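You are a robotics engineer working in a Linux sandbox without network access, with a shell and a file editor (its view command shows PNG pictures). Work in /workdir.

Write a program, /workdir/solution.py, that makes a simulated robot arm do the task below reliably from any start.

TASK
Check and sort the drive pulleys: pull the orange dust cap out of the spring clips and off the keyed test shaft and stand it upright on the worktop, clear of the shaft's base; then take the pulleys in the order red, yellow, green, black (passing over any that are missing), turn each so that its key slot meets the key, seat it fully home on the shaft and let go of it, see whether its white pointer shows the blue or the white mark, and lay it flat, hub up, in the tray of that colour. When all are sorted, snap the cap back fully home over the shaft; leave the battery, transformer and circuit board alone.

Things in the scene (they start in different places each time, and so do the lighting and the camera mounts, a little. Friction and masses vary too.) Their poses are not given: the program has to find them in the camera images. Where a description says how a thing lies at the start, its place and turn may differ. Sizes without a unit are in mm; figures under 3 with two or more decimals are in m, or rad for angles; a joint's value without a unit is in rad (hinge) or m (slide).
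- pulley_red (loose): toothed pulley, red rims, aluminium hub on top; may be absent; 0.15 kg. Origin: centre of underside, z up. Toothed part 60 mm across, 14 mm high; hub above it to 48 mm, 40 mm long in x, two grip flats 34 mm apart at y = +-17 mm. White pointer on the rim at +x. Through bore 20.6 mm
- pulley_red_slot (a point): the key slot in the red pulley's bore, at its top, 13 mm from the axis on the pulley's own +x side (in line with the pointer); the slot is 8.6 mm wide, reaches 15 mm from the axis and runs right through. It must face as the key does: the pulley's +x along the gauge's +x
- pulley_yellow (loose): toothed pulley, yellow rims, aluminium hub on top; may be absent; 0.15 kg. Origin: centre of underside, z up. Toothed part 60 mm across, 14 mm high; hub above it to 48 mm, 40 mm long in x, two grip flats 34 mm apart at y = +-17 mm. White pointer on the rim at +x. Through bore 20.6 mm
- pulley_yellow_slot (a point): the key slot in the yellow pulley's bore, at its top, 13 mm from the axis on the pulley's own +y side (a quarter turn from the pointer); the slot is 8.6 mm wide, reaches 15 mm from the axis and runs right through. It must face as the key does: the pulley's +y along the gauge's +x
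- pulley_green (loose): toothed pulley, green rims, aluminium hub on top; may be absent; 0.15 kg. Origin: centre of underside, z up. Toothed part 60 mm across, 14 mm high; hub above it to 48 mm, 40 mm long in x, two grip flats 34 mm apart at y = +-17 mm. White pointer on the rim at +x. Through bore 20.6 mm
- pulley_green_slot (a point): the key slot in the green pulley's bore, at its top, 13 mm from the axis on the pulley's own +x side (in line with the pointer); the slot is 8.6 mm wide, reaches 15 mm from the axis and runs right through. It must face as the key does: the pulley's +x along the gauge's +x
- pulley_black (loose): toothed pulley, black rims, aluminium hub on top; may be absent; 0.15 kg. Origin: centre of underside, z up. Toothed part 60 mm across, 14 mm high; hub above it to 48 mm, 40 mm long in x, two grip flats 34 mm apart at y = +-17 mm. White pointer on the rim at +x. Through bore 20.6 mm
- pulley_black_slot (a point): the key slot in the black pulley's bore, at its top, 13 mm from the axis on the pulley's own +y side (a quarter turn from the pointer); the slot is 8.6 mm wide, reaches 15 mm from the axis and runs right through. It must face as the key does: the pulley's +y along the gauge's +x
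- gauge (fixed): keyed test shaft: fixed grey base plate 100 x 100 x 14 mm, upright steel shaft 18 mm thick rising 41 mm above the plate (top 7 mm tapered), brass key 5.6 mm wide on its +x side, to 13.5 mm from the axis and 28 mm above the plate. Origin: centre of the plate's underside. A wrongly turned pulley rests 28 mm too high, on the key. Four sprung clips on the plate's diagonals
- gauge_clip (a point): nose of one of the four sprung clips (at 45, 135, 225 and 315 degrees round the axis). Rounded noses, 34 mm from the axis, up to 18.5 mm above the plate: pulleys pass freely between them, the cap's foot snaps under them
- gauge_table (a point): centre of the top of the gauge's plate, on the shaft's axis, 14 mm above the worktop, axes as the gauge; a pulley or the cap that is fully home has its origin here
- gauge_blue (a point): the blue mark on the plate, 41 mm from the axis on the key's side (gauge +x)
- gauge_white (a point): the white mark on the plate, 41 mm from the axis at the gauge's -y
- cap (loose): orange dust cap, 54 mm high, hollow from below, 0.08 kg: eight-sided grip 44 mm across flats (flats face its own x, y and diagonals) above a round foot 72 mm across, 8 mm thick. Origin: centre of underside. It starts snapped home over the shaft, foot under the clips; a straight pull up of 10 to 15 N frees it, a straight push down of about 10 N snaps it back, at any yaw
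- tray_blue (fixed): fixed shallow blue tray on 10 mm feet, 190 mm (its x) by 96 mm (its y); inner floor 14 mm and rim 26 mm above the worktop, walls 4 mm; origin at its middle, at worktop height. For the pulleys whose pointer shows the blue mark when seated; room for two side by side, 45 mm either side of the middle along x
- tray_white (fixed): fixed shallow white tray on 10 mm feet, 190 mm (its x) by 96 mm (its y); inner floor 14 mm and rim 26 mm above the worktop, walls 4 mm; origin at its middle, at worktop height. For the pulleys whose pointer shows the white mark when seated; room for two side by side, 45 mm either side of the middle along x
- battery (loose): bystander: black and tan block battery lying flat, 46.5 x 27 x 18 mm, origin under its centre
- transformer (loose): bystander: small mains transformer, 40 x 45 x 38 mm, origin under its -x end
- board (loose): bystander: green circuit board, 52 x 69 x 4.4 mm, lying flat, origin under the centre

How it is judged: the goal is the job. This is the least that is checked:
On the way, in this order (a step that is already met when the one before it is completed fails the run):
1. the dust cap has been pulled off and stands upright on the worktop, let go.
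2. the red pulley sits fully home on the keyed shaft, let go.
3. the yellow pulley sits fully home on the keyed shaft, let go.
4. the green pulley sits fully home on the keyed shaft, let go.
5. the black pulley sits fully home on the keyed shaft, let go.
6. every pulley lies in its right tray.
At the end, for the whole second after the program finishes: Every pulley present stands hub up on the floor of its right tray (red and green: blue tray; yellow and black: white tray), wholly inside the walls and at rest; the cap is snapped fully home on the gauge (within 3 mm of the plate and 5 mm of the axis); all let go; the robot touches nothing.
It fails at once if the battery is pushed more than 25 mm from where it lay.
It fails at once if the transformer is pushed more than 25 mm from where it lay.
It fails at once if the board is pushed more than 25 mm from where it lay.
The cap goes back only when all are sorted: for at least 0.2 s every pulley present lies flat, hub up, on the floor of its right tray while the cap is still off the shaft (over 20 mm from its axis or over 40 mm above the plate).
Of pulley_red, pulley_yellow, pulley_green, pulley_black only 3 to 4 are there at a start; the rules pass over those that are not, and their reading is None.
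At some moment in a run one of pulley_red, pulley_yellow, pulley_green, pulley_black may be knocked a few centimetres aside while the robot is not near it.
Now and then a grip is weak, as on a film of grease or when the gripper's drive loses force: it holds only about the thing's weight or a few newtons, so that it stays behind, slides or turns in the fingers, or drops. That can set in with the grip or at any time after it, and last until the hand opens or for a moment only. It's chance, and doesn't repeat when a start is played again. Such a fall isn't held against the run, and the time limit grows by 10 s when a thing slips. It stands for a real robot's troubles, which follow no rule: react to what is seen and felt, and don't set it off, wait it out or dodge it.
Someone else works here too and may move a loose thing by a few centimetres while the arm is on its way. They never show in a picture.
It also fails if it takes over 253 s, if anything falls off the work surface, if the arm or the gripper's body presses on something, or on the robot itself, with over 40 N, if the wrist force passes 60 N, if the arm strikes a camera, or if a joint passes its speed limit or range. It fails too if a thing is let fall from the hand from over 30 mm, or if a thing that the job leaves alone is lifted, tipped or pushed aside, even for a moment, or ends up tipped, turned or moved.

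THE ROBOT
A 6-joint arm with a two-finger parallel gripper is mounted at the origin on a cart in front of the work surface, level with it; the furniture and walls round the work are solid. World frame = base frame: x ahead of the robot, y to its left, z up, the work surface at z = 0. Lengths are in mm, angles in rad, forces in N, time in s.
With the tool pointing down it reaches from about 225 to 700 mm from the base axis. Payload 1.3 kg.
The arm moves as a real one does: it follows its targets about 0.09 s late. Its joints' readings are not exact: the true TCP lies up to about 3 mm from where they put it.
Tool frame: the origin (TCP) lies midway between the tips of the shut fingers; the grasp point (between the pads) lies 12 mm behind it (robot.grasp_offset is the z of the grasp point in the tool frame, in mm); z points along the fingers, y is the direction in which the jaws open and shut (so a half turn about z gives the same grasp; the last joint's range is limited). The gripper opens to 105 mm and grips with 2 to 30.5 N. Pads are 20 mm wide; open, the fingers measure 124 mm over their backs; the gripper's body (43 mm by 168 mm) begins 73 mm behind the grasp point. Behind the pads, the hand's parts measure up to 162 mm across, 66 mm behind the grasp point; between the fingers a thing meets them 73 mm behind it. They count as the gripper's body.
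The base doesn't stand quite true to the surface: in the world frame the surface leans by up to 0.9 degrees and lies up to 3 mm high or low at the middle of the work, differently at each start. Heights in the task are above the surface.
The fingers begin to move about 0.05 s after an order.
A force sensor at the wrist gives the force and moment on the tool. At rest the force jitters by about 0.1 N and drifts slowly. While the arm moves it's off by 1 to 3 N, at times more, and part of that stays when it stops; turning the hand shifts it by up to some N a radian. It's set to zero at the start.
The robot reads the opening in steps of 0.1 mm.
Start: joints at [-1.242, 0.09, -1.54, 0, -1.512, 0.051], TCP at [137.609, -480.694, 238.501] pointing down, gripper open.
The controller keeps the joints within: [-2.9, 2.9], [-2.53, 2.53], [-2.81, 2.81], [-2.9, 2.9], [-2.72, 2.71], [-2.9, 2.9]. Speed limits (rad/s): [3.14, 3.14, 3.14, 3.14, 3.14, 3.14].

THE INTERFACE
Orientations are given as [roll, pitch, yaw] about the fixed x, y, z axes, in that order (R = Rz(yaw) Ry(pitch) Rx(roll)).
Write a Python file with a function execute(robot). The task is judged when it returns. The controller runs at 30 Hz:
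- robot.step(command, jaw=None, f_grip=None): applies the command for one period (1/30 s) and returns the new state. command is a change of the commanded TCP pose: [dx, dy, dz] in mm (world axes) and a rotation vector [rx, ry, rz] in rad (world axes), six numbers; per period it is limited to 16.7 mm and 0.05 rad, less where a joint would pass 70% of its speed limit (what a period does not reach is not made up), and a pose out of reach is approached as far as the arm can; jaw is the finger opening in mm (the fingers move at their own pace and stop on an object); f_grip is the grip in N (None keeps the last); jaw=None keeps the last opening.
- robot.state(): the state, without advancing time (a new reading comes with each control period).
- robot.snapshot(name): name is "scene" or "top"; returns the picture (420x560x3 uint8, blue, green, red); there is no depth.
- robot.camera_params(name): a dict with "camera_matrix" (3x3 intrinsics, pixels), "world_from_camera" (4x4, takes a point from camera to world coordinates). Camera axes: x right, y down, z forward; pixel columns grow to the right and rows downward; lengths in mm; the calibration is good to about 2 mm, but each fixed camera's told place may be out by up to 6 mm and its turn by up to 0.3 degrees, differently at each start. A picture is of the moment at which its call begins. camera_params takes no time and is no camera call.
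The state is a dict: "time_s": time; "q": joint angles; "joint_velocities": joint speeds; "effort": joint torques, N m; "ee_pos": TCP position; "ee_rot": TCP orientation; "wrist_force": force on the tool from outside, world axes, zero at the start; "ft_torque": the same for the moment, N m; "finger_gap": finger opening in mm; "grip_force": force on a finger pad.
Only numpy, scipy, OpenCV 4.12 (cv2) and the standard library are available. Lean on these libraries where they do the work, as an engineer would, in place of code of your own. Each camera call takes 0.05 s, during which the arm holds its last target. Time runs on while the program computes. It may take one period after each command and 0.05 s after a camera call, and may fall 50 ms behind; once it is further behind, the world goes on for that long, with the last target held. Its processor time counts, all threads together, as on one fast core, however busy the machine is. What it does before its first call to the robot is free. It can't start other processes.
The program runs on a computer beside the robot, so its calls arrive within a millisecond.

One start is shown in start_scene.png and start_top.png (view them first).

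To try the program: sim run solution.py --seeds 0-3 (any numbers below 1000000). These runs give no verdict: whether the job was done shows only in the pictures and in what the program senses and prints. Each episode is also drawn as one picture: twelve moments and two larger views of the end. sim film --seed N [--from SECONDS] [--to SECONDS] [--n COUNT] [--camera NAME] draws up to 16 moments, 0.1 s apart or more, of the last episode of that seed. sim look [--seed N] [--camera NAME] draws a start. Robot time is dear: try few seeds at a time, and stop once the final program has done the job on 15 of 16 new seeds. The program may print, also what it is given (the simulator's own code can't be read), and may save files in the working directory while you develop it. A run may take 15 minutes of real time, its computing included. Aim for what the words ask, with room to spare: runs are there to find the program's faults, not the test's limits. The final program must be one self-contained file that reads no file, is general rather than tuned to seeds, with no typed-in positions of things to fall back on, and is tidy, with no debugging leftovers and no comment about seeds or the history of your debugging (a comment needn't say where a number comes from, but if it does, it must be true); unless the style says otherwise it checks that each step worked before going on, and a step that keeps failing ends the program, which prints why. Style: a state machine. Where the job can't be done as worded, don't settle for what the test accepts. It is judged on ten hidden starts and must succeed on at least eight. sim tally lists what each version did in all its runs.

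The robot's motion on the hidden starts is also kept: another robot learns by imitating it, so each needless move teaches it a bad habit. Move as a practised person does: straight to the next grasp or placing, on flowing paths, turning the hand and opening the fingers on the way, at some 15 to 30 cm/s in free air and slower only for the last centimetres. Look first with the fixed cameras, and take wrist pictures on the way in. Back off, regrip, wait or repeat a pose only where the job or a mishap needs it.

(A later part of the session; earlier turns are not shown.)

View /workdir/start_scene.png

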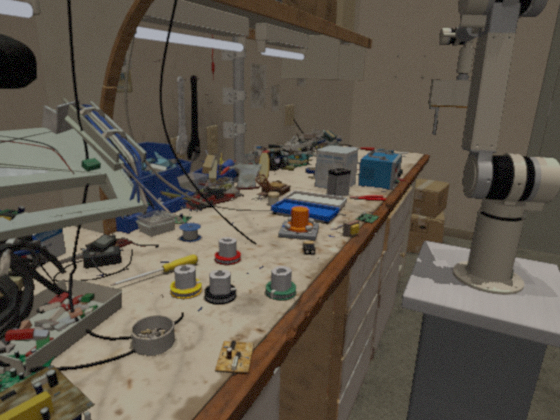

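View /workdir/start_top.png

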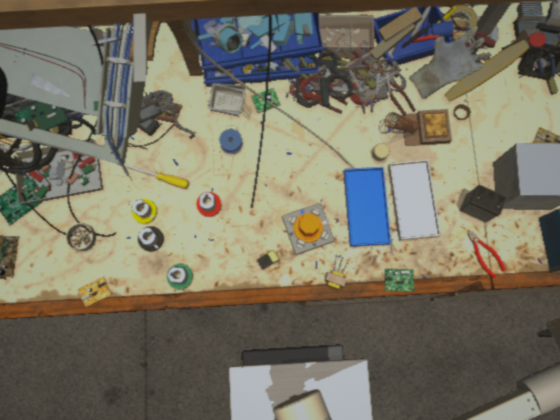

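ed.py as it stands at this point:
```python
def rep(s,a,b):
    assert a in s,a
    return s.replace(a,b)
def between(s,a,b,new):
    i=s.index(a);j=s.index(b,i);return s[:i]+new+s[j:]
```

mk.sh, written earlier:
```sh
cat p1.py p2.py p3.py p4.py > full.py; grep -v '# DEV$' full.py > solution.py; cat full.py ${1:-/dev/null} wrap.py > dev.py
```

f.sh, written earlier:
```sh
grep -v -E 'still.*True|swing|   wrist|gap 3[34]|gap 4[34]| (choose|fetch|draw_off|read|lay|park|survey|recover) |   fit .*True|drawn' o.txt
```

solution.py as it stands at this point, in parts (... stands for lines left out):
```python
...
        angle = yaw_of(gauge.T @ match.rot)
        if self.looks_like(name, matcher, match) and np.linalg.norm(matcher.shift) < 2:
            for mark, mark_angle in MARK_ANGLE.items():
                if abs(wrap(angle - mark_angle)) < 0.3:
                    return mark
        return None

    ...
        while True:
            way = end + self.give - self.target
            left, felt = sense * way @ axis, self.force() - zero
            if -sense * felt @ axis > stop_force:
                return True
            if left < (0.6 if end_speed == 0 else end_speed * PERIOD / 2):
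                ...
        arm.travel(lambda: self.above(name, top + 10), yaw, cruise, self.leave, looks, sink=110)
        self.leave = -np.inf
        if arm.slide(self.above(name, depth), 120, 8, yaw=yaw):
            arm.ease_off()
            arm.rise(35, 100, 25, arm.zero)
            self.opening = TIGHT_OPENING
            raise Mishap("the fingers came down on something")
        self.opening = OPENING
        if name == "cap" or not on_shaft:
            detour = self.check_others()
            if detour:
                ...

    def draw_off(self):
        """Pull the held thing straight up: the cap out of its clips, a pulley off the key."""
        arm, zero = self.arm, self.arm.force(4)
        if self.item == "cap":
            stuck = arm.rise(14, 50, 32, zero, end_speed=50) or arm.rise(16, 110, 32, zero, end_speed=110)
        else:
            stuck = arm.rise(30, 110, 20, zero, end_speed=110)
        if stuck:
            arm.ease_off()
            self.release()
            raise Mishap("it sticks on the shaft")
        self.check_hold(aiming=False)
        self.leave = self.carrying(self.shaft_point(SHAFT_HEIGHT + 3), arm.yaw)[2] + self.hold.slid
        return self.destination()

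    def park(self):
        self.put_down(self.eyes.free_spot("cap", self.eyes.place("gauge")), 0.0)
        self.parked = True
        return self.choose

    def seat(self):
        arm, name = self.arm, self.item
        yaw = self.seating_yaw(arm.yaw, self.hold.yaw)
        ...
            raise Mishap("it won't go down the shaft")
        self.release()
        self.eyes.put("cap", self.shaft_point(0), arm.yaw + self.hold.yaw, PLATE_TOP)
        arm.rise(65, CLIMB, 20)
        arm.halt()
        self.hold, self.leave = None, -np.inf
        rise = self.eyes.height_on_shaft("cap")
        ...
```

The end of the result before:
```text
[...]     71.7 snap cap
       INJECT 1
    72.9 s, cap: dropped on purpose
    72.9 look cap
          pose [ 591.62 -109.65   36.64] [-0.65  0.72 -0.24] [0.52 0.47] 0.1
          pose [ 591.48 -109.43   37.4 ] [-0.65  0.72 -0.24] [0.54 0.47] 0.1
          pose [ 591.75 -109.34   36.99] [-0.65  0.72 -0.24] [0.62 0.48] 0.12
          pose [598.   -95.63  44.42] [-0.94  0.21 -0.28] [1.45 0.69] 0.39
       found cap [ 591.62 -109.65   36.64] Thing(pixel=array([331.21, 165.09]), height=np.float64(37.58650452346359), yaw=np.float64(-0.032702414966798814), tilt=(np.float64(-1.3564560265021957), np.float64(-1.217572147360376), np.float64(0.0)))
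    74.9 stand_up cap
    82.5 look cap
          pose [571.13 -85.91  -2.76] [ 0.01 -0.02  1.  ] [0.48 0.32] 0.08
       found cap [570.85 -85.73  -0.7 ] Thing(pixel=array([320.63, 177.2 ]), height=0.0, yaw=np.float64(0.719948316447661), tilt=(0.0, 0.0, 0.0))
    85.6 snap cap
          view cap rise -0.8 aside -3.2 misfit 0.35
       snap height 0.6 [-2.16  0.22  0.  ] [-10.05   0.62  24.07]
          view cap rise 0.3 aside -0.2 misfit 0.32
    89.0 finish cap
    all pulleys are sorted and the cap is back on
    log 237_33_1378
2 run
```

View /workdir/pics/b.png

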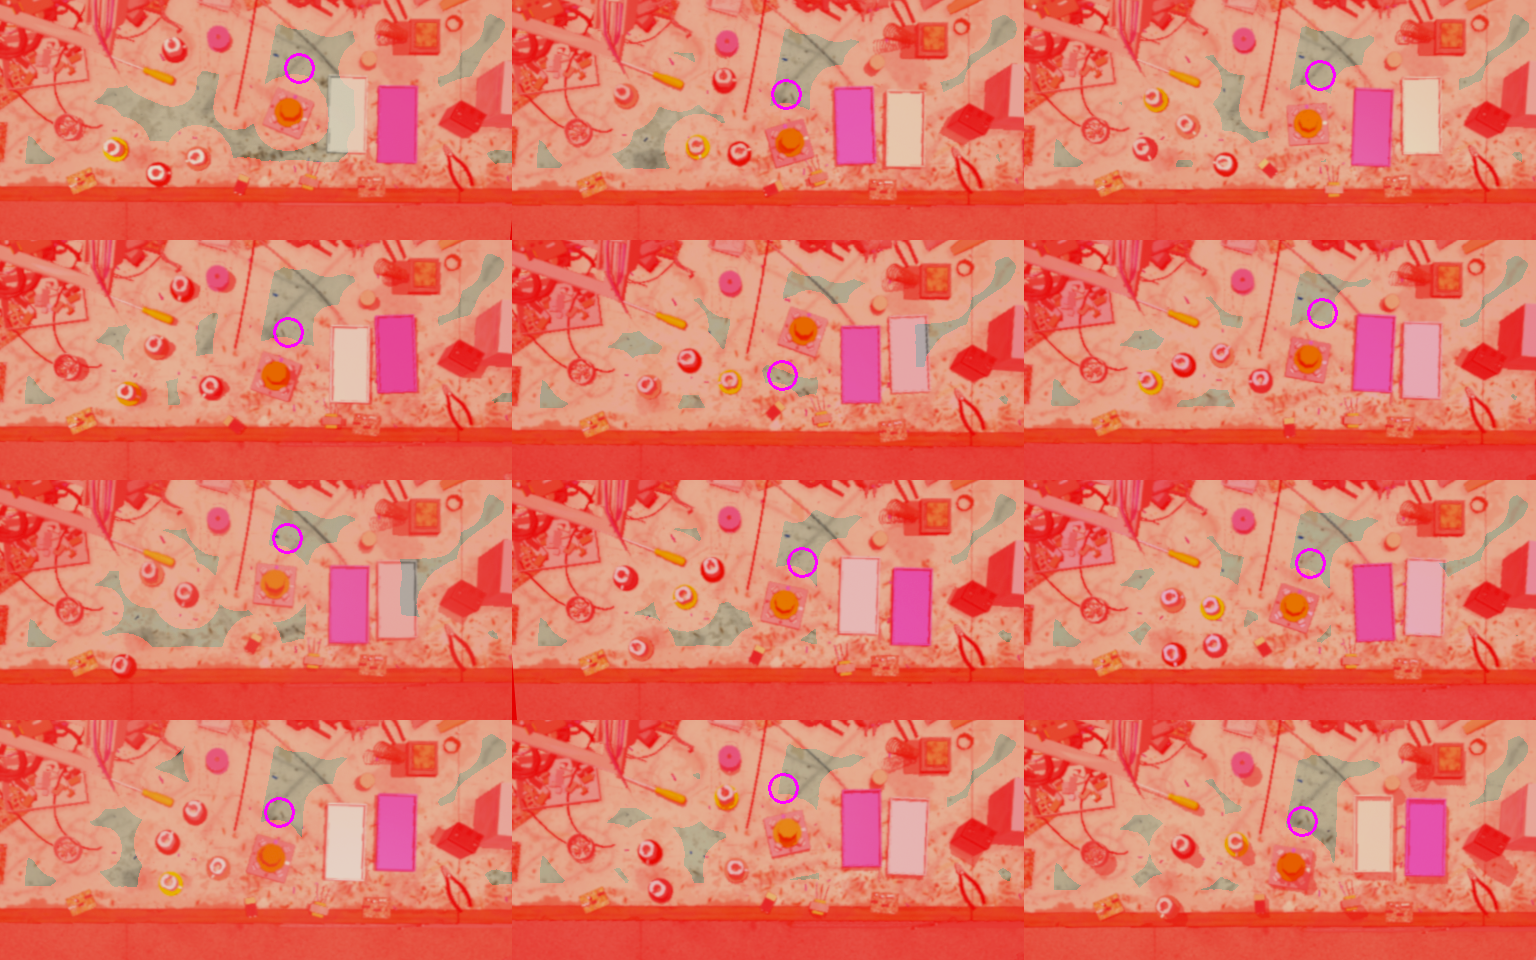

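```bash
cd /workdir; python3 - <<'E'
from ed import *
s=open('p3.py').read()
s=rep(s,"            if -sense * felt @ axis > stop_force:","            if -sense * felt @ axis > stop_force or np.linalg.norm(felt[:2]) > stop_force + 8:")
open('p3.py','w').write(s)
s=open('p4.py').read()
s=rep(s,"        arm, zero = self.arm, self.arm.force(4)\n","        arm, zero, start = self.arm, self.arm.force(4), self.arm.target.copy()\n")
s=rep(s,'''        self.check_hold(aiming=False)
''','''        self.check_hold(aiming=False)
        if self.hold.slid > 10:
            self.mishaps[self.item] += 1
            arm.slide(start, 80, 5)
            arm.ease_off()
            self.release()
            arm.slide(start, 80, 8)
            self.grasp(self.hold.width, on_shaft=True)
            return self.draw_off
''')
s=rep(s,"        arm.rise(65, CLIMB, 20)\n","        arm.rise(self.height(EMPTY_CRUISE) - arm.target[2], CLIMB, 20)\n")
s=rep(s,'''            arm.ease_off()
        arm.close()
''','''            arm.ease_off()
            if (arm.tcp - point) @ back > 4:
                arm.rise(40, 100, 25, arm.zero)
                raise Mishap("the fingers came down on something")
        arm.close()
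''')
open('p4.py','w').write(s)
s=open('p2.py').read()
s=rep(s,'''                if abs(wrap(angle - mark_angle)) < 0.3:
                    return mark''','''                if abs(wrap(angle - mark_angle)) < 0.35:
                    if abs(wrap(yaw_of(match.rot) - self.things[name].yaw)) > 0.08:
                        self.things[name].yaw = yaw_of(match.rot)
                    return mark''')
open('p2.py','w').write(s)
E
sh mk.sh; sed -n '395,2000p' solution.py | head -330
```

```bash
cd /workdir; cat p4.py; sim run dev.py --seeds 20-25 > o.txt; sh f.sh | grep -v -E '  (down|side|view|fingers|pose) |seat (red|yellow|green|black)|shows the'; grep -E '  (side|view) ' o.txt | awk '/side/ && $NF>0.7 || /view/ && ($NF>0.8 || $4>3.5 || $4<-3.5)'; grep swing o.txt | awk '$2>.12||$2<-.12'
```

```text
    def refine(self, axes=(), rounds=6):
        """Gauss-Newton on the model's place in the picture and its turn about the given axes."""
        damping = np.diag([50.0, 50.0] + [2e4] * len(axes))
        for _ in range(rounds):
            match, jacobian, error = self.linearise(axes)
            step = np.linalg.solve(jacobian.T @ jacobian + damping, jacobian.T @ error)
            self.shift = self.shift + limit(step[:2], 1.5)
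            for amount, axis in zip(step[2:], axes):
                self.rot = turn(np.clip(amount, -0.15, 0.15) * axis) @ self.rot
            if np.abs(step[:2]).max() < 0.04 and np.abs(step[2:]).max(initial=0) < 0.005:
                break
        match.pixel, match.rot = self.camera.project(self.origin) + self.shift, self.rot
        return match

    def mismatch(self, cover, error):
        inside = (1 - cover[self.used][:, 0]) ** 2
        return np.log1p((error.mean(1) ** 2 + 6 * error.var(1)) / 18 ** 2) @ inside / inside.sum()

    def search(self, across, down):
        """Jump to the best fitting of the given whole-pixel shifts, and return its mismatch."""
        cover, start, best = self.draw(self.rot), self.shift, 2.0
        for dx in across:
            for dy in down:
                moved = np.roll(cover, (dy, dx), (0, 1))
                self.set_background(moved)
                if (1 - moved[self.used][:, 0]).sum() > 30:
                    mismatch = self.mismatch(moved, self.paint(moved)[1])
                    if mismatch < best:
                        best, self.shift = mismatch, start + (dx, dy)
        return best

    def seen_colours(self):
        """The paints' colours as the picture alone gives them."""
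        palette, self.palette, self.light = self.palette, None, 1.0
        colours = self.paint(self.draw(self.rot))[0]
        self.palette = palette
        return dict(zip(self.model.paints[1:], colours))


def best_turn(matchers, angles):
    """The turn about its own axis at which a model fits all the given pictures best."""
    for matcher in matchers:
        matcher.set_background(matcher.draw(matcher.rot))
    return min(angles, key=lambda a: sum(m.cost(m.rot @ turn(a * Z)) for m in matchers))


def fit_together(matchers, rounds):
    """Gauss-Newton on a model's whole pose in several pictures. Returns place, turn and matches."""
    place, rot = matchers[0].origin, matchers[0].rot
    for _ in range(rounds):
        normal, gradient, matches = np.diag([20.0] * 3 + [2e4] * 3), np.zeros(6), []
        for matcher in matchers:
            matcher.origin, matcher.rot, matcher.shift = place, rot, np.zeros(2)
            match, slopes, error = matcher.linearise((X, Y, Z))
            moves = matcher.camera.project(place + np.eye(3)) - matcher.camera.project(place)
            slopes = np.c_[slopes[:, :2] @ moves.T, slopes[:, 2:]]
            normal, gradient, matches = normal + slopes.T @ slopes, gradient + slopes.T @ error, matches + [match]
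        step = 1.3 * np.linalg.solve(normal, gradient)
        place, rot = place + limit(step[:3], 4.0), turn(limit(step[3:], 0.15)) @ rot
    return place, rot, matches


# ---------------------------------------------------------------- finding things from above

CELL = 2.5
GRID = np.stack(np.meshgrid(200 + CELL * np.arange(240), -600 + CELL * np.arange(512), indexing="ij"), -1)
RADIUS = np.linalg.norm(GRID, axis=-1)
OFFSETS = np.stack(np.meshgrid(*(fft.fftfreq(n, 1 / n) * CELL for n in RADIUS.shape), indexing="ij"), -1)
WORKTOP = np.array([135, 162, 178], np.float32)


def kernel(mask):
    """Spectrum of the filter that averages a map over this mask about every cell."""
    return fft.rfft2((mask / mask.sum()).astype(np.float32))


def ring(inner, outer):
    distance = np.linalg.norm(OFFSETS, axis=-1)
    return kernel((distance >= inner) & (distance <= outer))


def tray_kernels(angle):
    along, across = np.moveaxis(np.abs(OFFSETS @ turn(angle * Z)[:2, :2]), -1, 0)
    depth = np.minimum(95 - along, 48 - across)
    return kernel(depth > 9), kernel(np.abs(depth - 1) < 4)


def spectrum(values):
    return fft.rfft2(values.astype(np.float32))


def filtered(values, weights):
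    return fft.irfft2(spectrum(values) * weights)


CAP_FOOT = ring(0, 34) - ring(42, 50)
ELBOW_ROOM = ring(0, 60)
BLOB = ring(0, 32)
PULLEY_RIM = ring(22, 28) - 0.7 * ring(35, 42)
PULLEY_HUB = ring(12, 16.5) - ring(0, 7)
TRAY_TURNS = {angle: tray_kernels(angle) for angle in np.arange(24) * np.pi / 24}


def is_colour(bgr, colour):
    blue, green, red = np.moveaxis(bgr, -1, 0)
    if colour == "red":
        return (red > 1.8 * green) & (red > 1.8 * blue) & (green - blue < 0.2 * red) & (red > 40)
    if colour == "yellow":
        return (blue < 0.5 * green) & (green > 0.55 * red) & (red > 60)
    if colour == "orange":
        return (blue < 0.35 * red) & (green > 0.3 * red) & (green < 0.85 * red) & (red > 55)
    if colour == "green":
        return (green > 1.2 * red) & (green > 1.05 * blue) & (green > 25)
    if colour == "blue":
        return (blue > 1.6 * red) & (blue > 1.2 * green)
    if colour == "white":
        return (blue > 125) & (blue > 0.76 * red) & (red > 0.8 * blue)
    return (np.maximum(np.maximum(blue, green), red) < 90) & (green < 1.1 * red + 2) & (red < green + 20) \
        & (blue < red + 15)


def peaks(score, count, floor):
    score, found = np.where(RADIUS < 780, score, 0).astype(np.float32), []
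    while len(found) < count:
        _, value, _, (column, row) = cv2.minMaxLoc(score)
        if value < floor:
            break
        found.append(GRID[row, column])
        cv2.circle(score, (column, row), int(35 / CELL), 0, -1)
    return found


class Plan:
    """The top picture redrawn as a map of the arm's reach, white-balanced on the worktop."""

    def __init__(self, camera, picture, gain=None):
        self.camera, self.picture, self.gain, self.layers = camera, picture, gain, {}
        if gain is None:
            middle = self.redraw(0)[(RADIUS > 380) & (RADIUS < 650)][::7]
            brightness = middle.sum(1)
            self.gain = WORKTOP / np.median(middle[brightness > np.median(brightness)], 0)

    def redraw(self, z):
        cells = np.float32([[0, 0], [400, 0], [400, 200], [0, 200]])
        pixels = self.camera.project(at_height(GRID[0, 0] + CELL * cells[:, ::-1], z))
        warp = cv2.getPerspectiveTransform(pixels.astype(np.float32), cells)
        return cv2.warpPerspective(self.picture, warp, RADIUS.shape[::-1]).astype(np.float32)

    def layer(self, z):
        """The map on which things at height z are in their true places."""
        if z not in self.layers:
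            self.layers[z] = self.redraw(z) * self.gain
        return self.layers[z]

    def edges(self, z):
        layer = self.layer(z)
        return np.sqrt((cv2.Sobel(layer, -1, 1, 0) ** 2 + cv2.Sobel(layer, -1, 0, 1) ** 2) @ np.ones(3))

    def cap_places(self):
        return peaks(filtered(is_colour(self.layer(14), "orange"), CAP_FOOT), 2, 0.45)

    def pulley_places(self, colour):
        rim = filtered(is_colour(self.layer(14), colour), PULLEY_RIM)
        blue, _, red = cv2.split(self.layer(48))
        hub = filtered(blue - 0.5 * np.abs(red - blue), PULLEY_HUB) / 60
        return peaks(rim.clip(0) * (0.15 + hub.clip(0)), 4, 0.05)

    def newcomers(self, colour, before, near, taken):
        """Patches of this colour round about near that are not in the plan before, nor at places taken."""
        patch = is_colour(self.layer(20), colour) & (np.abs(self.layer(20) - before.layer(20)) @ np.ones(3) > 60)
        patch &= np.linalg.norm(GRID - near[:2], axis=-1) < 260
        for place in taken:
            patch &= np.linalg.norm(GRID - place[:2], axis=-1) > 40
        return [GRID[patch & (np.linalg.norm(GRID - xy, axis=-1) < 45)].mean(0)
                for xy in peaks(filtered(patch, BLOB), 3, 0.05)]

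    def tray_places(self):
        """Centre and turn of the evenly coloured, sharply edged rectangle that is each tray."""
        layer, edges = self.layer(26), self.edges(26)
        outlines = spectrum((edges / 120).clip(0, 1))
        floors = {c: spectrum(is_colour(layer, c) * (1 - (edges / 60).clip(0, 1))) for c in MARK_ANGLE}
        best = {}
        for angle, (floor, rim) in TRAY_TURNS.items():
            edged = fft.irfft2(outlines * rim)
            for colour in floors:
                _, value, _, (column, row) = cv2.minMaxLoc(fft.irfft2(floors[colour] * floor) * edged)
                if value > best.get(colour, (0.35,))[0]:
                    best[colour] = (value, GRID[row, column], angle)
        return {colour: found[1:] for colour, found in best.items()}

    def clutter(self):
        """The cost of putting a thing down at each cell, for what is not bare worktop round it."""
        blue, green, red = cv2.split(np.log((self.layer(0) + 8) / (WORKTOP + 8)))
        odd = np.max([np.abs(green) / 0.45, np.abs(blue - red) / 0.3, np.abs(green - red) / 0.15], 0)
        odd = np.maximum(odd - 0.6, self.edges(0) / 150 - 1).clip(0, 1)
        _, labels, stats, _ = cv2.connectedComponentsWithStats((odd > 0.8).astype(np.uint8))
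        bare = (labels == 0) | (stats[labels, cv2.CC_STAT_AREA] < 40)
        room = CELL * cv2.distanceTransform(bare.astype(np.uint8), cv2.DIST_L2, 5)
        return 700 * filtered(odd, ELBOW_ROOM) + 6 * (65 - room).clip(0)


# ---------------------------------------------------------------- what the cameras know

@dataclass
class Thing:
    pixel: np.ndarray   # its origin in the top picture, so that it follows the calibration
    height: float       # of its origin above the worktop
    yaw: float
    tilt: tuple = (0.0, 0.0, 0.0)   # rotation vector away from upright


def model_of(name):
    return {"cap": CAP, "gauge": GAUGE, **PULLEY}[name]


def arm_outline(state):
    return arm_blocks(state["ee_pos"], hand_frame(state), state["finger_gap"])


def covered(camera, blocks, points):
    """The share of these points that lie behind the blocks in the camera's picture."""
    hulls = [cv2.convexHull(camera.project(corners).astype(np.float32)) for corners in blocks]
    return np.mean([any(cv2.pointPolygonTest(hull, pixel, True) > -1.5 for hull in hulls)
                    for pixel in camera.project(points).tolist()])


class Eyes:
    """The things' poses, and the correction of both cameras and the worktop's plane."""
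    # Expected errors: shift and turn of the top camera, the same for the scene camera,
    # then the worktop's height and its slopes.
    PRIOR = np.array(2 * ([3.5] * 3 + [0.0025] * 3) + [2.5, 0.008, 0.008])

    def __init__(self, robot):
        self.robot, self.told = robot, {}
        for name in ("top", "scene"):
            params = robot.camera_params(name)
            pose = np.asarray(params["world_from_camera"], float)
            self.told[name] = Camera(np.asarray(params["camera_matrix"], float), pose[:3, :3], pose[:3, 3])
        self.errors = np.zeros(len(self.PRIOR))
        self.top, self.scene, self.plane = self.corrected(self.errors)
        self.landmarks = {"top": [], "scene": []}    # (point on the arm, its pixel)
        self.pairs = []                              # (top pixel, scene pixel, height)
        self.things = {}
        self.palettes = {}                           # by camera and thing
        self.gain = self.backdrop = self.first_plan = self.clutter = None

    def corrected(self, errors):
        change = errors * self.PRIOR
        return self.told["top"].nudged(change[:6]), self.told["scene"].nudged(change[6:12]), change[12:]

    @staticmethod
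    def level(plane, points):
        return plane[0] + (points[..., :2] - (480, 0)) @ plane[1:]

    @classmethod
    def over_plane(cls, camera, plane, pixels, height):
        points = camera.at_height(pixels, np.asarray(height, float))
        return camera.at_height(pixels, height + cls.level(plane, points))

    def calibrate(self):
        landmarks = {name: [np.array(c) for c in zip(*seen)] for name, seen in self.landmarks.items() if seen}
        top_pixels, scene_pixels, heights = (np.array(c) for c in zip(*self.pairs))

        def residuals(errors):
            top, scene, plane = self.corrected(errors)
            points = self.over_plane(top, plane, top_pixels, heights)
            misses = [(scene.project(points) - scene_pixels) / 0.35]
            for name, (points, pixels) in landmarks.items():
                misses.append(((top if name == "top" else scene).project(points) - pixels) / 0.45)
            misses = np.concatenate(misses).ravel()
            return np.r_[errors, misses / (1 + (misses / 2) ** 2) ** 0.25]

        self.errors = least_squares(residuals, self.errors, method="lm", xtol=1e-2, ftol=1e-3,
                                    diff_step=1e-4).x
        self.top, self.scene, self.plane = self.corrected(self.errors)

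    def on_worktop(self, xy, height=0.0):
        return np.r_[xy[:2], height + self.level(self.plane, np.asarray(xy))]

    def lean(self):
        """The rotation vector that takes the vertical to the worktop's normal."""
        return np.array([self.plane[2], -self.plane[1], 0.0])

    def place(self, name):
        thing = self.things[name]
        return self.over_plane(self.top, self.plane, thing.pixel, thing.height)

    def rot(self, name):
        thing = self.things[name]
        return turn(self.lean() + thing.tilt) @ turn(thing.yaw * Z)

    def put(self, name, point, yaw, height):
        self.things[name] = Thing(self.top.project(self.on_worktop(point, height)), height, yaw)

    def shoot(self, name):
        state = self.robot.state()
        return self.robot.snapshot(name), state

    def in_front(self, name, point):
        """Outlines of the things that may hide this one, at this point, from the scene camera."""
        parts = []
        for other in self.things:
            place, rot = self.place(other), self.rot(other)
            if other == name or (other, name) == ("cap", "gauge"):
                continue
            if other == "gauge":
                parts += [block(place, rot @ turn((k + 0.5) * np.pi / 2 * Z), (34, 48), (-7, 7), (0, 33))
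                          for k in range(4)]
            elif other.endswith("tray"):
                if self.support(point) == TRAY_FLOOR and np.linalg.norm(point - place) < 100:
                    parts += [block(place, rot, (x - 48, x + 48), (y - 2, y + 2), (0, 26))
                              for x in (-47, 47) for y in (-46, 46)]
            else:
                sizes = ((37, 8), (24, 54)) if other == "cap" else ((31, 14), (21, 48))
                parts += [place + np.vstack([at_height(circle(radius, 12), z) for z in (0, top)]) @ rot.T
                          for radius, top in sizes]
        toward = (self.scene.place - point) * (1, 1, 0)
        return [part for part in parts if (part.mean(0) - point) @ toward > 15 * np.linalg.norm(toward)]

    def top_matcher(self, name, picture, point, rot, hidden=(), margin=7):
        palette = self.palettes.get(("top", name))
        return Matcher(self.top, picture, model_of(name), point, rot, hidden, palette, margin=margin)

    def side_matcher(self, name, picture, point, rot, state=None, margin=7):
        hidden = self.in_front(name, point) + (arm_outline(state)[:3] if state else [])
        palette = self.palettes.get(("scene", name), self.palettes["top", name])
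        return Matcher(self.scene, picture, model_of(name), point, rot, hidden, palette, margin=margin)

    def learn_colours(self, camera, name, match):
        self.palettes[camera, name] = model_of(name).palette(match.colours)
```

```text
# ---------------------------------------------------------------- the job

TIME_ALLOWED = 245.0
MAX_MISHAPS = 6
EMPTY_CRUISE = 98.0     # height of the fingertips between grasps
LOADED_CRUISE = 78.0    # height of a carried thing's underside
TIPPING = 0.65          # lean of the hand, either way, when it stands a toppled thing up
OPENING = 20.0          # by which the fingers open wider than the thing
TIGHT_OPENING = 9.0     # the same, after they have touched something beside it


def spiral():
    angles = np.sqrt(np.linspace(0, 1, 150)) * 6 * np.pi
    return [(a / np.pi * np.cos(a), a / np.pi * np.sin(a), 0.0) for a in angles]


def twisting():
    phases = np.linspace(0, 4 * np.pi, 130)
    return [(0.0, 0.0, 0.03 * (1 + p) * np.sin(p)) for p in phases]


@dataclass
class Hold:
    offset: np.ndarray   # the thing's origin in the hand's frame
    yaw: float           # the thing's turn in the hand's frame
    width: float
    slid: float = 0.0    # how far it has been seen to slide down since


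class Job:
    """The state machine: each state is a method that returns the next state, or None at the end."""

    def __init__(self, robot):
        self.eyes, self.arm = Eyes(robot), Arm(robot)
        self.pulleys = []
        self.item = "cap"
        self.hold = None
        self.opening = OPENING
        self.leave = -np.inf     # the hand must rise to here before it moves sideways
        self.parked = False      # the cap has been stood on the worktop
        self.capped = False      # the cap is back on the gauge
        self.marks = {}          # the mark read for each checked pulley
        self.unconfirmed = set()  # put down, but not yet seen there
        self.felt_home = False   # the last seating ended on the plate, at the height expected
        self.just_found = False  # the item has been looked for since it was last approached
        self.search_at, self.search_radius = None, 0.0
        self.mishaps = Counter()

    def run(self):
        state = self.survey
        while state:
            if self.mishaps[self.item] > MAX_MISHAPS:
                raise GiveUp(f"too many tries with {self.item}")
            if self.arm.state["time_s"] > TIME_ALLOWED:
                raise GiveUp("out of time")
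            print("%.1f" % self.arm.state["time_s"], state.__name__, self.item)  # DEV
            try:
                state = state()
            except Mishap as mishap:
                print(f"{self.arm.state['time_s']:.1f} s, {self.item}: {mishap}")
                self.mishaps[self.item] += 1
                state = self.recover

    # ---- states

    def survey(self):
        missing = self.eyes.survey()
        if missing:
            raise GiveUp("can't find " + ", ".join(missing))
        self.pulleys = [colour for colour in COLOURS if colour in self.eyes.things]
        return self.fetch

    def choose(self):
        """Pick the thing to handle next, and see where it is now."""
        waiting = [colour for colour in self.pulleys if not self.is_sorted(colour)]
        if self.capped and not waiting:
            return self.finish
        item = waiting[0] if waiting and (self.parked or self.capped) else "cap"
        self.item, self.just_found = item, self.just_found and item == self.item
        if not self.just_found and self.eyes.review([item], *self.eyes.shoot("top"))[1]:
            raise Mishap("it is no longer where it was")
        return self.fetch

    def fetch(self):
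        eyes, arm, name = self.eyes, self.arm, self.item
        on_shaft = eyes.on_shaft(name)
        yaw, width = self.choose_grasp()
        depth, top = (27.0, 54.0) if name == "cap" else (22.0, 48.0)
        if not eyes.landmarks["top"]:
            looks = [(130, eyes.sight_wrist), (25, eyes.sight_fingers)]
        else:
            looks = [] if on_shaft or self.just_found else [(25, self.last_look)]
        self.just_found = False
        arm.jaw, arm.wanted_lean = width + self.opening, eyes.lean() + eyes.things[name].tilt
        cruise = arm.target[2] if on_shaft and name != "cap" else self.height(EMPTY_CRUISE)
        arm.travel(lambda: self.above(name, top + 10), yaw, cruise, self.leave, looks, sink=110)
        self.leave = -np.inf
        if arm.slide(self.above(name, depth), 120, 8, yaw=yaw):
            arm.ease_off()
            arm.rise(35, 100, 25, arm.zero)
            self.opening = TIGHT_OPENING
            raise Mishap("the fingers came down on something")
        self.opening = OPENING
        if name == "cap" or not on_shaft:
            detour = self.check_others()
            if detour:
                self.leave = self.above(name, top + 4)[2]
                return detour
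        self.grasp(width, on_shaft)
        if on_shaft:
            return self.draw_off
        self.leave = arm.tcp[2] + top - depth
        return self.destination()

    def draw_off(self):
        """Pull the held thing straight up: the cap out of its clips, a pulley off the key."""
        arm, zero, start = self.arm, self.arm.force(4), self.arm.target.copy()
        if self.item == "cap":
            stuck = arm.rise(14, 50, 32, zero, end_speed=50) or arm.rise(16, 110, 32, zero, end_speed=110)
        else:
            stuck = arm.rise(30, 110, 20, zero, end_speed=110)
        if stuck:
            arm.ease_off()
            self.release()
            raise Mishap("it sticks on the shaft")
        self.check_hold(aiming=False)
        if self.hold.slid > 10:
            self.mishaps[self.item] += 1
            arm.slide(start, 80, 5)
            arm.ease_off()
            self.release()
            arm.slide(start, 80, 8)
            self.grasp(self.hold.width, on_shaft=True)
            return self.draw_off
        self.leave = self.carrying(self.shaft_point(SHAFT_HEIGHT + 3), arm.yaw)[2] + self.hold.slid
        return self.destination()

    def park(self):
        self.put_down(self.eyes.free_spot("cap", self.eyes.place("gauge")), 0.0)
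        self.parked = True
        return self.choose

    def seat(self):
        arm, name = self.arm, self.item
        yaw = self.seating_yaw(arm.yaw, self.hold.yaw)
        self.carry_over_shaft(yaw)
        zero = arm.force(6)
        for _ in range(4):
            if not arm.slide(self.carrying(self.shaft_point(5), yaw), 45, 7, zero, yaw, 25, yielding=True):
                arm.slide(self.carrying(self.shaft_point(-5), yaw), 25, 4, zero, yielding=True)
            height = arm.tcp[2] - self.carrying(self.shaft_point(0), yaw)[2]
            print("   seat height %.1f" % height, arm.give, arm.force() - zero)  # DEV
            self.felt_home, height = height < 4, height - self.hold.slid
            if height < KEY_HEIGHT / 2:
                arm.ease_off()
                self.release()
                self.eyes.put(name, self.shaft_point(0), arm.yaw + self.hold.yaw, PLATE_TOP)
                return self.read
            if not arm.feel_way(spiral() if height > KEY_HEIGHT + 4 else twisting(), zero):
                break
            yaw = arm.yaw
        raise Mishap("it won't go down the shaft")

    def read(self):
        """Move the hand just out of the top camera's way, check the seat and read the pointer."""
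        eyes, arm, name = self.eyes, self.arm, self.item
        self.step_aside(self.shaft_point(14), 33, self.shaft_point(48 + 17)[2])
        if not self.felt_home:
            rise = eyes.height_on_shaft(name)
            if rise is None or rise > 8:
                raise Mishap("it is not seen fully home")
        mark = eyes.read_mark(name)
        if mark is None:
            raise Mishap("its pointer is not seen at a mark")
        print(f"{name} pulley shows the {mark} mark")
        self.marks[name] = mark
        return self.fetch

    def lay(self):
        self.put_down(self.berth(self.item), TRAY_FLOOR)
        return self.choose

    def snap(self):
        arm = self.arm
        self.carry_over_shaft(arm.yaw)
        zero = arm.force(6)
        if not arm.slide(self.carrying(self.shaft_point(22), arm.yaw), 70, 10, zero, end_speed=35, yielding=True):
            arm.slide(self.carrying(self.shaft_point(-6), arm.yaw), 35, 22, zero, yielding=True)
        height = arm.tcp[2] - self.carrying(self.shaft_point(0), arm.yaw)[2]
        print("   snap height %.1f" % height, arm.give, arm.force() - zero)  # DEV
        arm.ease_off()
        if height - self.hold.slid > 24:
            raise Mishap("it won't go down the shaft")
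        self.release()
        self.eyes.put("cap", self.shaft_point(0), arm.yaw + self.hold.yaw, PLATE_TOP)
        arm.rise(self.height(EMPTY_CRUISE) - arm.target[2], CLIMB, 20)
        arm.halt()
        self.hold, self.leave = None, -np.inf
        rise = self.eyes.height_on_shaft("cap")
        if rise is None or rise > 6:
            raise Mishap("it is not seen fully home")
        self.capped = True
        return self.finish

    def finish(self):
        """With the hand clear, see that every pulley still lies in its tray."""
        self.arm.travel(lambda: np.r_[self.arm.target[:2], self.height(EMPTY_CRUISE)], self.arm.yaw,
                        self.height(EMPTY_CRUISE))
        self.arm.halt()
        hidden, lost = self.eyes.review(self.pulleys, *self.eyes.shoot("top"))
        detour = self.detour(lost + [name for name in hidden if name in self.unconfirmed], self.pulleys)
        if not detour:
            print("all pulleys are sorted and the cap is back on")
        return detour

    def recover(self):
        """Get clear after a mishap; what is still held goes down on the worktop for a fresh grip."""
        arm = self.arm
        self.search_at, self.search_radius = self.eyes.place(self.item), 70
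        if arm.jaw == 0 and arm.tcp[2] > self.height(EMPTY_CRUISE - 20):
            self.search_at, self.search_radius = arm.tcp + 0.15 * arm.velocity, 115
        if arm.held_width and self.hold:
            self.leave = max(arm.tcp[2], self.carrying(self.shaft_point(SHAFT_HEIGHT + 3), arm.yaw)[2] + self.hold.slid)
            self.put_down(self.eyes.free_spot(self.item, arm.tcp), 0.0)
            self.search_at, self.search_radius = self.eyes.place(self.item), 45
        else:
            arm.held_width, arm.jaw = None, arm.jaw or 44 + OPENING
            self.leave = min(arm.tcp[2] + 30, self.height(EMPTY_CRUISE - 18))
        self.hold = None
        return self.look

    def look(self):
        """Uncover the spot where the thing should be, and find it again."""
        eyes, name = self.eyes, self.item
        for radius in (self.search_radius, 170, 260):
            self.step_aside(eyes.on_worktop(self.search_at, 25), radius, self.height(EMPTY_CRUISE))
            found = eyes.locate(name, self.search_at)
            self.arm.resync()
            if found:
                break
        else:
            raise GiveUp(f"can't find {name} lying in a way that it can be picked up")
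        print("   found", name, eyes.place(name), eyes.things[name])  # DEV
        self.unconfirmed.discard(name)
        self.just_found = True
        if eyes.is_toppled(name):
            return self.stand_up
        home = eyes.on_shaft(name) and eyes.things[name].height < PLATE_TOP + 6
        if name == "cap":
            self.parked, self.capped = self.cap_stands_clear(), home and self.destination() == self.snap
        elif home and name not in self.marks:
            self.felt_home = True
            return self.read
        return self.choose

    def stand_up(self):
        """Take a toppled thing by its upper part, tip it most of the way up and let it settle."""
        eyes, arm, name = self.eyes, self.arm, self.item
        axis = eyes.rot(name)[:, 2]
        if axis[2] < -0.7:
            raise GiveUp(f"{name} lies upside down")
        facing = np.arctan2(axis[1], axis[0])
        point, hinge = self.above(name, 37), heading(facing + np.pi / 2)
        yaw = bearing(point) + wrap(facing - bearing(point), np.pi)
        back = turn(TIPPING * hinge)[:, 2]
        arm.jaw, arm.wanted_lean = 70, TIPPING * hinge
        arm.travel(lambda: point + 45 * back, yaw, self.height(EMPTY_CRUISE + 20), self.leave, sink=50)
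        if arm.slide(point - 6 * back, 70, 8, yaw=yaw):
            arm.ease_off()
            if (arm.tcp - point) @ back > 4:
                arm.rise(40, 100, 25, arm.zero)
                raise Mishap("the fingers came down on something")
        arm.close()
        if arm.gap < 28:
            raise Mishap("the fingers missed it")
        width = arm.held_width = arm.gap
        # On the way the hand turns to tip it sideways to the arm, where the wrist has room to swing.
        spot = eyes.on_worktop(eyes.free_spot(name, point))
        swing = wrap(bearing(spot) + np.pi / 2 - facing, np.pi)
        arm.wanted_lean = -TIPPING * turn(swing * Z) @ hinge
        arm.travel(lambda: spot + 65 * Z, yaw + swing, self.height(EMPTY_CRUISE + 30), arm.tcp[2] + 40, sink=40)
        arm.slide(spot + 20 * Z, 40, 3, axis=Z)
        arm.ease_off()
        arm.open(width + 26)
        arm.wait(0.3)
        arm.rise(50, 120, 15)
        eyes.put(name, spot, 0.0, 0.0)
        self.search_at, self.search_radius, self.leave = spot, 70, self.height(EMPTY_CRUISE - 18)
        self.mishaps[name] += 1
        return self.look

    # ---- geometry

    def height(self, above_worktop):
        return self.eyes.on_worktop(self.eyes.place("gauge"), above_worktop)[2]

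    def above(self, name, height):
        return self.eyes.place(name) + height * self.eyes.rot(name)[:, 2]

    def shaft_point(self, above_plate):
        return self.above("gauge", PLATE_TOP + above_plate)

    def carrying(self, point, yaw):
        """Where the TCP is when the held thing's origin is at this point."""
        return point - turn(self.eyes.lean()) @ turn(yaw * Z) @ self.hold.offset

    def in_tray(self, name, mark):
        """The pulley's place in this tray's frame, measured from the middle of its floor."""
        tray = f"{mark} tray"
        return (self.eyes.place(name) - self.eyes.place(tray)) @ self.eyes.rot(tray) - TRAY_FLOOR * Z

    def berth(self, name):
        """The pulley's place in its tray: the end that is free, or else the nearer end."""
        mark = self.marks[name]
        along = np.copysign(TRAY_PITCH, self.in_tray(name, mark)[0])
        for other in self.marks:
            if other != name and self.marks[other] == mark and self.is_sorted(other):
                taken = self.in_tray(other, mark)[0]
                along = -np.copysign(np.clip(70 - abs(taken), TRAY_PITCH, 55), taken)
        return self.eyes.place(f"{mark} tray") + self.eyes.rot(f"{mark} tray") @ (along, 0, TRAY_FLOOR)

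    def is_sorted(self, name):
        """Is the pulley checked and flat in its tray, off the walls, leaving room for one to come?"""
        if name not in self.marks or any(self.eyes.things[name].tilt):
            return False
        place = np.abs(self.in_tray(name, self.marks[name]))
        alone = list(self.marks.values()).count(self.marks[name]) == 1
< truncated lines 328-344 >
...ning, now and at the shaft.

        A pulley is taken by its flats, or by the hub's round ends where the last joint's range
        rules the flats out.
        """
        name, now, options = self.item, self.arm.yaw, []
        thing, place = self.eyes.things[name], self.eyes.place(name)
        pitch = np.pi / 4 if name == "cap" else np.pi / 2
        for k in range(-12, 13):
            yaw, ends = thing.yaw + k * pitch, name != "cap" and k % 2
            then = yaw if name == "cap" or name in self.marks else self.seating_yaw(yaw, thing.yaw - yaw)
            if then is not None and within_range(place, yaw):
                cost = abs(yaw - now) + abs(then - yaw) + (10 if ends else 0)
                options.append((cost, yaw, 44.0 if name == "cap" else 37.0 if ends else 34.0))
        return min(options)[1:]

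    def destination(self):
        if self.item == "cap":
            return self.snap if all(self.is_sorted(colour) for colour in self.pulleys) else self.park
        return self.lay if self.item in self.marks else self.seat

    # ---- parts of states

    def last_look(self):
        if not self.eyes.in_place(self.item):
            raise Mishap("it is no longer where it was")

    def check_others(self):
        """From one top picture, refine the calibration and check what has been put down.

        Returns the state to go to instead of gripping, if something needs attention first.
        """
        names = [name for name in (*self.marks, "cap") if name != self.item]
        hidden, lost = self.eyes.review(names, *self.eyes.sight_wrist())
        self.unconfirmed &= set(hidden + lost)
        if self.item == "cap":
            lost += [name for name in hidden if name in self.unconfirmed]
        return self.detour(lost, [name for name in self.marks if name != self.item])

    def detour(self, lost, laid):
        """The state that sees to a lost thing or a laid pulley that is out of place, if there is one."""
        if lost:
            self.item, self.search_at, self.search_radius = lost[0], self.eyes.place(lost[0]), 70
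            self.mishaps[self.item] += 1
            return self.look
        return None if all(self.is_sorted(name) for name in laid) else self.choose

    def grasp(self, width, on_shaft):
        eyes, arm, name = self.eyes, self.arm, self.item
        arm.close(yielding=on_shaft)
        if abs(arm.gap - width) < 5 and arm.state["grip_force"] < GRIP / 2:
            print(f"{arm.state['time_s']:.1f} s, {name}: the grip is weak; gripping again")
            arm.open(width + OPENING)
            arm.close(yielding=on_shaft)
        print("   gap", arm.gap, arm.state["grip_force"])  # DEV
        if not -2 < arm.gap - width < (4.5 if name == "cap" or name in self.marks else 1.8):
            arm.open(width + OPENING)
            raise Mishap("the fingers did not close squarely on it")
        offset = (eyes.place(name) - arm.tcp) @ hand_frame(arm.state) * (1, 0, 1)
        self.hold = Hold(offset, wrap(eyes.things[name].yaw - arm.yaw), width)
        arm.held_width, arm.wanted_lean = width, eyes.lean()

    def release(self):
        self.arm.open(self.hold.width + OPENING)
        self.leave = self.arm.tcp[2] + 29

    def check_hold(self, aiming=True):
        """See how the thing sits in the fingers; only when aiming at the shaft do small shifts count."""
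        shift, swung = self.eyes.slip_in_hand(self.item, self.hold.offset, turn(self.hold.yaw * Z))
        self.hold.slid = max(-shift[2], 0.0)
        if self.hold.slid > 1:
            print(f"{self.arm.state['time_s']:.1f} s, {self.item}: slid {self.hold.slid:.0f} mm down the fingers")
        if aiming:
            if swung:
                raise Mishap("it has swung in the fingers")
            self.hold.offset = self.hold.offset + shift * (1, 1, 0)

    def carry(self, point, yaw, sink, looks=()):
        """Bring the held thing's underside to this point, clear of whatever stands on the way."""
        self.arm.travel(lambda: self.carrying(point + self.hold.slid * Z, yaw), yaw,
                        self.height(LOADED_CRUISE + self.hold.slid) - self.hold.offset[2], self.leave, looks, sink)

    def carry_over_shaft(self, yaw):
        self.carry(self.shaft_point(SHAFT_HEIGHT + 6), yaw, 45, [(22, self.check_hold)])

    def put_down(self, xy, height):
        """Carry the held thing to xy, lower it until it is felt to stand, and let go."""
        eyes, arm = self.eyes, self.arm
        spot = eyes.on_worktop(xy, height)
        yaw = np.clip(arm.yaw, bearing(spot) - 2.75, bearing(spot) + 2.75)
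        self.carry(spot + 24 * Z, yaw, 100)
        zero = arm.force(8)
        if not arm.slide(self.carrying(spot + 6 * Z, yaw), 100, 7, zero, yaw, 30):
            arm.slide(self.carrying(spot - 6 * Z, yaw), 30, 4, zero)
        arm.ease_off()
        print("   down %.1f" % (arm.tcp - self.carrying(spot, yaw))[2])  # DEV
        self.release()
        eyes.put(self.item, spot, yaw + self.hold.yaw, height)
        self.hold = None
        self.unconfirmed.add(self.item)

    def step_aside(self, centre, radius, height):
        arm = self.arm
        arm.wanted_lean = self.eyes.lean()
        view = self.eyes.viewpoint(np.r_[arm.target[:2], height], arm.yaw, arm.jaw, centre, radius)
        arm.travel(lambda: view, arm.yaw, height, self.leave)
        arm.halt()
        self.hold, self.leave = None, -np.inf


def execute(robot):
    job = Job(robot)
    try:
        job.run()
    except GiveUp as reason:
        job.arm.held_width = None
        job.arm.halt()
        print(f"stopped: {reason}")
seed 20: ran (77.98 s, 0.77 s of it while the program computed)
  peaks (forces smoothed over 0.04 s; joint_speed as a share of its limit): {'wrist_N': 10.95, 'joint_speed': 0.43}; upsets: ['pulley_red was moved 26 mm at 4.7 s']
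  printed:
       gap 45.00000000000001 29.979390751724093
          still red 1.50 0.27 0.04 False
       seat height 27.0 [0. 0. 0.] [-1.25  0.17  9.03]
    15.6 s, red: it won't go down the shaft
    18.0 look red
       found red [532.98 177.99  -1.46] Thing(pixel=array([217.43, 194.12]), height=0.0, yaw=np.float64(1.5521290332290834), tilt=(0.0, 0.0, 0.0))
       seat height 26.8 [0. 0. 0.] [-0.14  0.31  9.8 ]
    27.1 s, red: it won't go down the shaft
    29.6 look red
       found red [533.14 178.21  -1.52] Thing(pixel=array([217.27, 194.1 ]), height=0.0, yaw=np.float64(1.557839862095032), tilt=(0.0, 0.0, 0.0))
       seat height 26.8 [0. 0. 0.] [-0.17  0.29 10.24]
    38.7 s, red: it won't go down the shaft
    41.1 look red
       found red [532.79 177.82  -1.55] Thing(pixel=array([217.4 , 194.26]), height=0.0, yaw=np.float64(1.5397842751387776), tilt=(0.0, 0.0, 0.0))
       seat height 26.8 [0. 0. 0.] [-0.23  0.3   9.04]
    50.3 s, red: it won't go down the shaft
    52.7 look red
       found red [532.81 178.2   -1.57] Thing(pixel=array([217.22, 194.26]), height=0.0, yaw=np.float64(1.5476186050624996), tilt=(0.0, 0.0, 0.0))
       seat height 26.8 [0. 0. 0.] [0.04 0.29 9.2 ]
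    61.8 s, red: it won't go down the shaft
    64.2 look red
       found red [532.92 178.1   -1.58] Thing(pixel=array([217.25, 194.22]), height=0.0, yaw=np.float64(1.5423717363069716), tilt=(0.0, 0.0, 0.0))
    67.0 s, red: it slipped out of the fingers
    67.0 look red
       found red [529.43 177.94  -1.6 ] Thing(pixel=array([217.31, 195.61]), height=0.0, yaw=np.float64(1.5321612218120317), tilt=(0.0, 0.0, 0.0))
       seat height 25.9 [-0.02  0.01  0.  ] [-2.55  0.26 10.46]
    76.4 s, red: it won't go down the shaft
    stopped: too many tries with red
    log 228_64_1366
seed 21: ran (59.3 s, 0.37 s of it while the program computed)
  peaks (forces smoothed over 0.04 s; joint_speed as a share of its limit): {'wrist_N': 21.2, 'joint_speed': 0.58}; upsets: ['pulley_red knocked at 41.9 s']
  printed:
       seat height -0.6 [-0.37 -0.58  0.  ] [-1.45 -3.43  3.86]
       seat height 1.3 [0. 0. 0.] [-1.27  0.02  4.41]
       seat height 1.6 [-0.22 -0.09  0.  ] [-3.27 -0.91  6.76]
          still red 0.44 4.46 0.22 False
       seat height 0.2 [-0.23 -0.62  0.  ] [-2.   -1.87  6.06]
    54.5 snap cap
       snap height -1.3 [-2.29 -0.31  0.  ] [-5.36 -1.59 14.84]
    57.8 finish cap
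    all pulleys are sorted and the cap is back on
    log 251_44_1383
seed 22: ran (60.21 s, 0.34 s of it while the program computed)
  peaks (forces smoothed over 0.04 s; joint_speed as a share of its limit): {'wrist_N': 22.08, 'joint_speed': 0.51}
  printed:
       seat height -0.1 [0. 0. 0.] [-1.28  0.12  6.52]
       seat height -0.0 [0. 0. 0.] [-0.58  0.25  4.45]
       seat height 0.3 [0. 0. 0.] [-0.86  0.04  5.09]
       seat height 0.0 [0. 0. 0.] [-0.18  0.33  6.36]
    55.4 snap cap
       snap height 0.3 [-1.17 -0.64  0.  ] [-6.74 -0.35 21.76]
    58.7 finish cap
    all pulleys are sorted and the cap is back on
    log 244_43_1377
seed 23: ran (88.99 s, 5.99 s of it while the program computed)
  peaks (forces smoothed over 0.04 s; joint_speed as a share of its limit): {'wrist_N': 16.55, 'joint_speed': 0.35}; upsets: ['pulley_red was moved 27 mm at 2.6 s', 'pulley_black knocked at 30.6 s']
  printed:
    4.5 s, cap: slid 23 mm down the fingers
    4.5 s, cap: it slipped out of the fingers
    4.5 look cap
       found cap [554.37  -7.39  14.39] Thing(pixel=array([291.75, 182.09]), height=14.0, yaw=np.float64(0.1308996938995747), tilt=(0.0, 0.0, 0.0))
          still red 1.08 0.70 0.05 False
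       seat height 19.5 [0. 0. 0.] [-0.21 -0.49 12.  ]
    19.1 s, red: it won't go down the shaft
    20.5 look red
       found red [660.21 -87.74  12.36] Thing(pixel=array([324.23, 142.54]), height=np.float64(11.377913733528926), yaw=np.float64(1.2225094897760063), tilt=(np.float64(-0.16458656851544157), np.float64(-0.32277031821408786), np.float64(0.0)))
          still cap 1.00 0.00 0.00 False
       seat height 25.9 [-0.04  0.01  0.  ] [-1.12 -0.63 10.13]
    30.3 s, red: it won't go down the shaft
    31.9 look red
       found red [657.6  -90.85  11.96] Thing(pixel=array([325.4 , 143.69]), height=np.float64(10.988358469436374), yaw=np.float64(1.21100318456824), tilt=(np.float64(-0.15602193636513237), np.float64(-0.3140580222407177), np.float64(0.0)))
       seat height 25.7 [-0.04  0.01  0.  ] [-0.3  -0.7   8.47]
    41.8 s, red: it won't go down the shaft
    43.3 look red
       found red [657.88 -90.92  12.06] Thing(pixel=array([325.43, 143.63]), height=np.float64(11.084348063741627), yaw=np.float64(1.2172898843706068), tilt=(np.float64(-0.158677652731888), np.float64(-0.3145013661708106), np.float64(0.0)))
       seat height 26.1 [0. 0. 0.] [-1.53  0.36  7.05]
    53.2 s, red: it won't go down the shaft
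    54.8 look red
       found red [657.72 -90.99  12.13] Thing(pixel=array([325.46, 143.73]), height=np.float64(11.15030893918549), yaw=np.float64(1.216436324774025), tilt=(np.float64(-0.15605049974277996), np.float64(-0.31283442860703), np.float64(0.0)))
       seat height 24.9 [-0.02 -0.    0.  ] [-2.34  0.79  9.39]
    64.6 s, red: it won't go down the shaft
    66.2 look red
       found red [658.93 -91.02  12.27] Thing(pixel=array([325.47, 143.28]), height=np.float64(11.291436878929789), yaw=np.float64(1.2085733573091666), tilt=(np.float64(-0.16275061420564085), np.float64(-0.31781624078491166), np.float64(0.0)))
       seat height 24.9 [0. 0. 0.] [-1.8   1.33  9.26]
    76.0 s, red: it won't go down the shaft
    77.6 look red
       found red [658.19 -91.36  12.12] Thing(pixel=array([325.59, 143.6 ]), height=np.float64(11.146844328875238), yaw=np.float64(1.225646809670615), tilt=(np.float64(-0.16177733370458816), np.float64(-0.3163666307096079), np.float64(0.0)))
       seat height 25.7 [-0.01  0.    0.  ] [-0.12 -0.64  7.77]
    87.4 s, red: it won't go down the shaft
    stopped: too many tries with red
    log 210_56_1372
seed 24: ran (50.03 s, 0.35 s of it while the program computed)
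  peaks (forces smoothed over 0.04 s; joint_speed as a share of its limit): {'wrist_N': 18.26, 'joint_speed': 0.42}; upsets: ['pulley_red was moved 35 mm at 2.6 s', 'pulley_green knocked at 32.1 s']
  printed:
          still red 2.56 0.14 0.04 False
       seat height -1.1 [0. 0. 0.] [-0.79  0.66  6.27]
    14.0 s, red: its pointer is not seen at a mark
    14.0 look red
       found red [438.15   1.73  11.85] Thing(pixel=array([300.38, 226.46]), height=14.0, yaw=np.float64(0.03719215137289536), tilt=(0.0, 0.0, 0.0))
       seat height -1.8 [0. 0. 0.] [-0.04  0.1  -0.75]
          still green 0.52 2.95 0.25 False
       seat height -1.2 [0.29 0.54 0.  ] [-1.85  0.49  8.75]
    45.3 snap cap
       snap height -0.6 [-0.36  0.18  0.  ] [-4.38 -0.32 18.9 ]
    48.6 finish cap
    all pulleys are sorted and the cap is back on
    log 219_29_1348
seed 25: ran (82.58 s, 0.62 s of it while the program computed)
  peaks (forces smoothed over 0.04 s; joint_speed as a share of its limit): {'wrist_N': 14.66, 'joint_speed': 0.55}
  printed:
          fit yellow [342.5 -92.5] 0.39 False
          fit yellow [575.  242.5] 0.31 False
       seat height 19.1 [ 0.01 -0.    0.  ] [ 0.5 -0.3 12.2]
    15.9 s, red: it won't go down the shaft
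    18.1 look red
       found red [589.35 145.09  -1.85] Thing(pixel=array([232.78, 168.07]), height=0.0, yaw=np.float64(-1.7005890810421203), tilt=(0.0, 0.0, 0.0))
       seat height 27.2 [0. 0. 0.] [-1.15 -0.02  8.25]
    26.8 s, red: it won't go down the shaft
    28.7 look red
       found red [416.07 -66.82  -0.56] Thing(pixel=array([317.04, 238.83]), height=0.0, yaw=np.float64(-1.7166855778360985), tilt=(0.0, 0.0, 0.0))
       seat height 25.1 [-0.06  0.    0.  ] [-1.31 -0.24 11.61]
    37.7 s, red: it won't go down the shaft
    39.8 look red
       found red [589.96 145.31  -1.85] Thing(pixel=array([232.71, 167.88]), height=0.0, yaw=np.float64(-1.6957016333088617), tilt=(0.0, 0.0, 0.0))
       seat height 27.2 [0. 0. 0.] [-1.11 -0.05  7.83]
    48.6 s, red: it won't go down the shaft
    50.5 look red
       found red [416.19 -66.87  -0.56] Thing(pixel=array([317.06, 238.78]), height=0.0, yaw=np.float64(-1.7233575222537385), tilt=(0.0, 0.0, 0.0))
       seat height 25.3 [0. 0. 0.] [-1.82  0.04  7.55]
    59.4 s, red: it won't go down the shaft
    61.5 look red
       found red [589.59 145.21  -1.85] Thing(pixel=array([232.75, 168.02]), height=0.0, yaw=np.float64(-1.69020004561113), tilt=(0.0, 0.0, 0.0))
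       seat height 27.2 [0. 0. 0.] [-1.16 -0.05  8.79]
    70.2 s, red: it won't go down the shaft
    72.1 look red
       found red [416.22 -66.87  -0.57] Thing(pixel=array([317.05, 238.75]), height=0.0, yaw=np.float64(-1.725065079356685), tilt=(0.0, 0.0, 0.0))
       seat height 25.3 [0. 0. 0.] [-1.73  0.01  8.55]
    81.0 s, red: it won't go down the shaft
    stopped: too many tries with red
    log 231_62_1368
6 run
          view yellow rise 4.6 aside -0.9 misfit 0.40
          view black rise 4.6 aside -1.3 misfit 0.18
          view cap rise -23.2 aside 0.4 misfit 0.32
          swing -0.14
```

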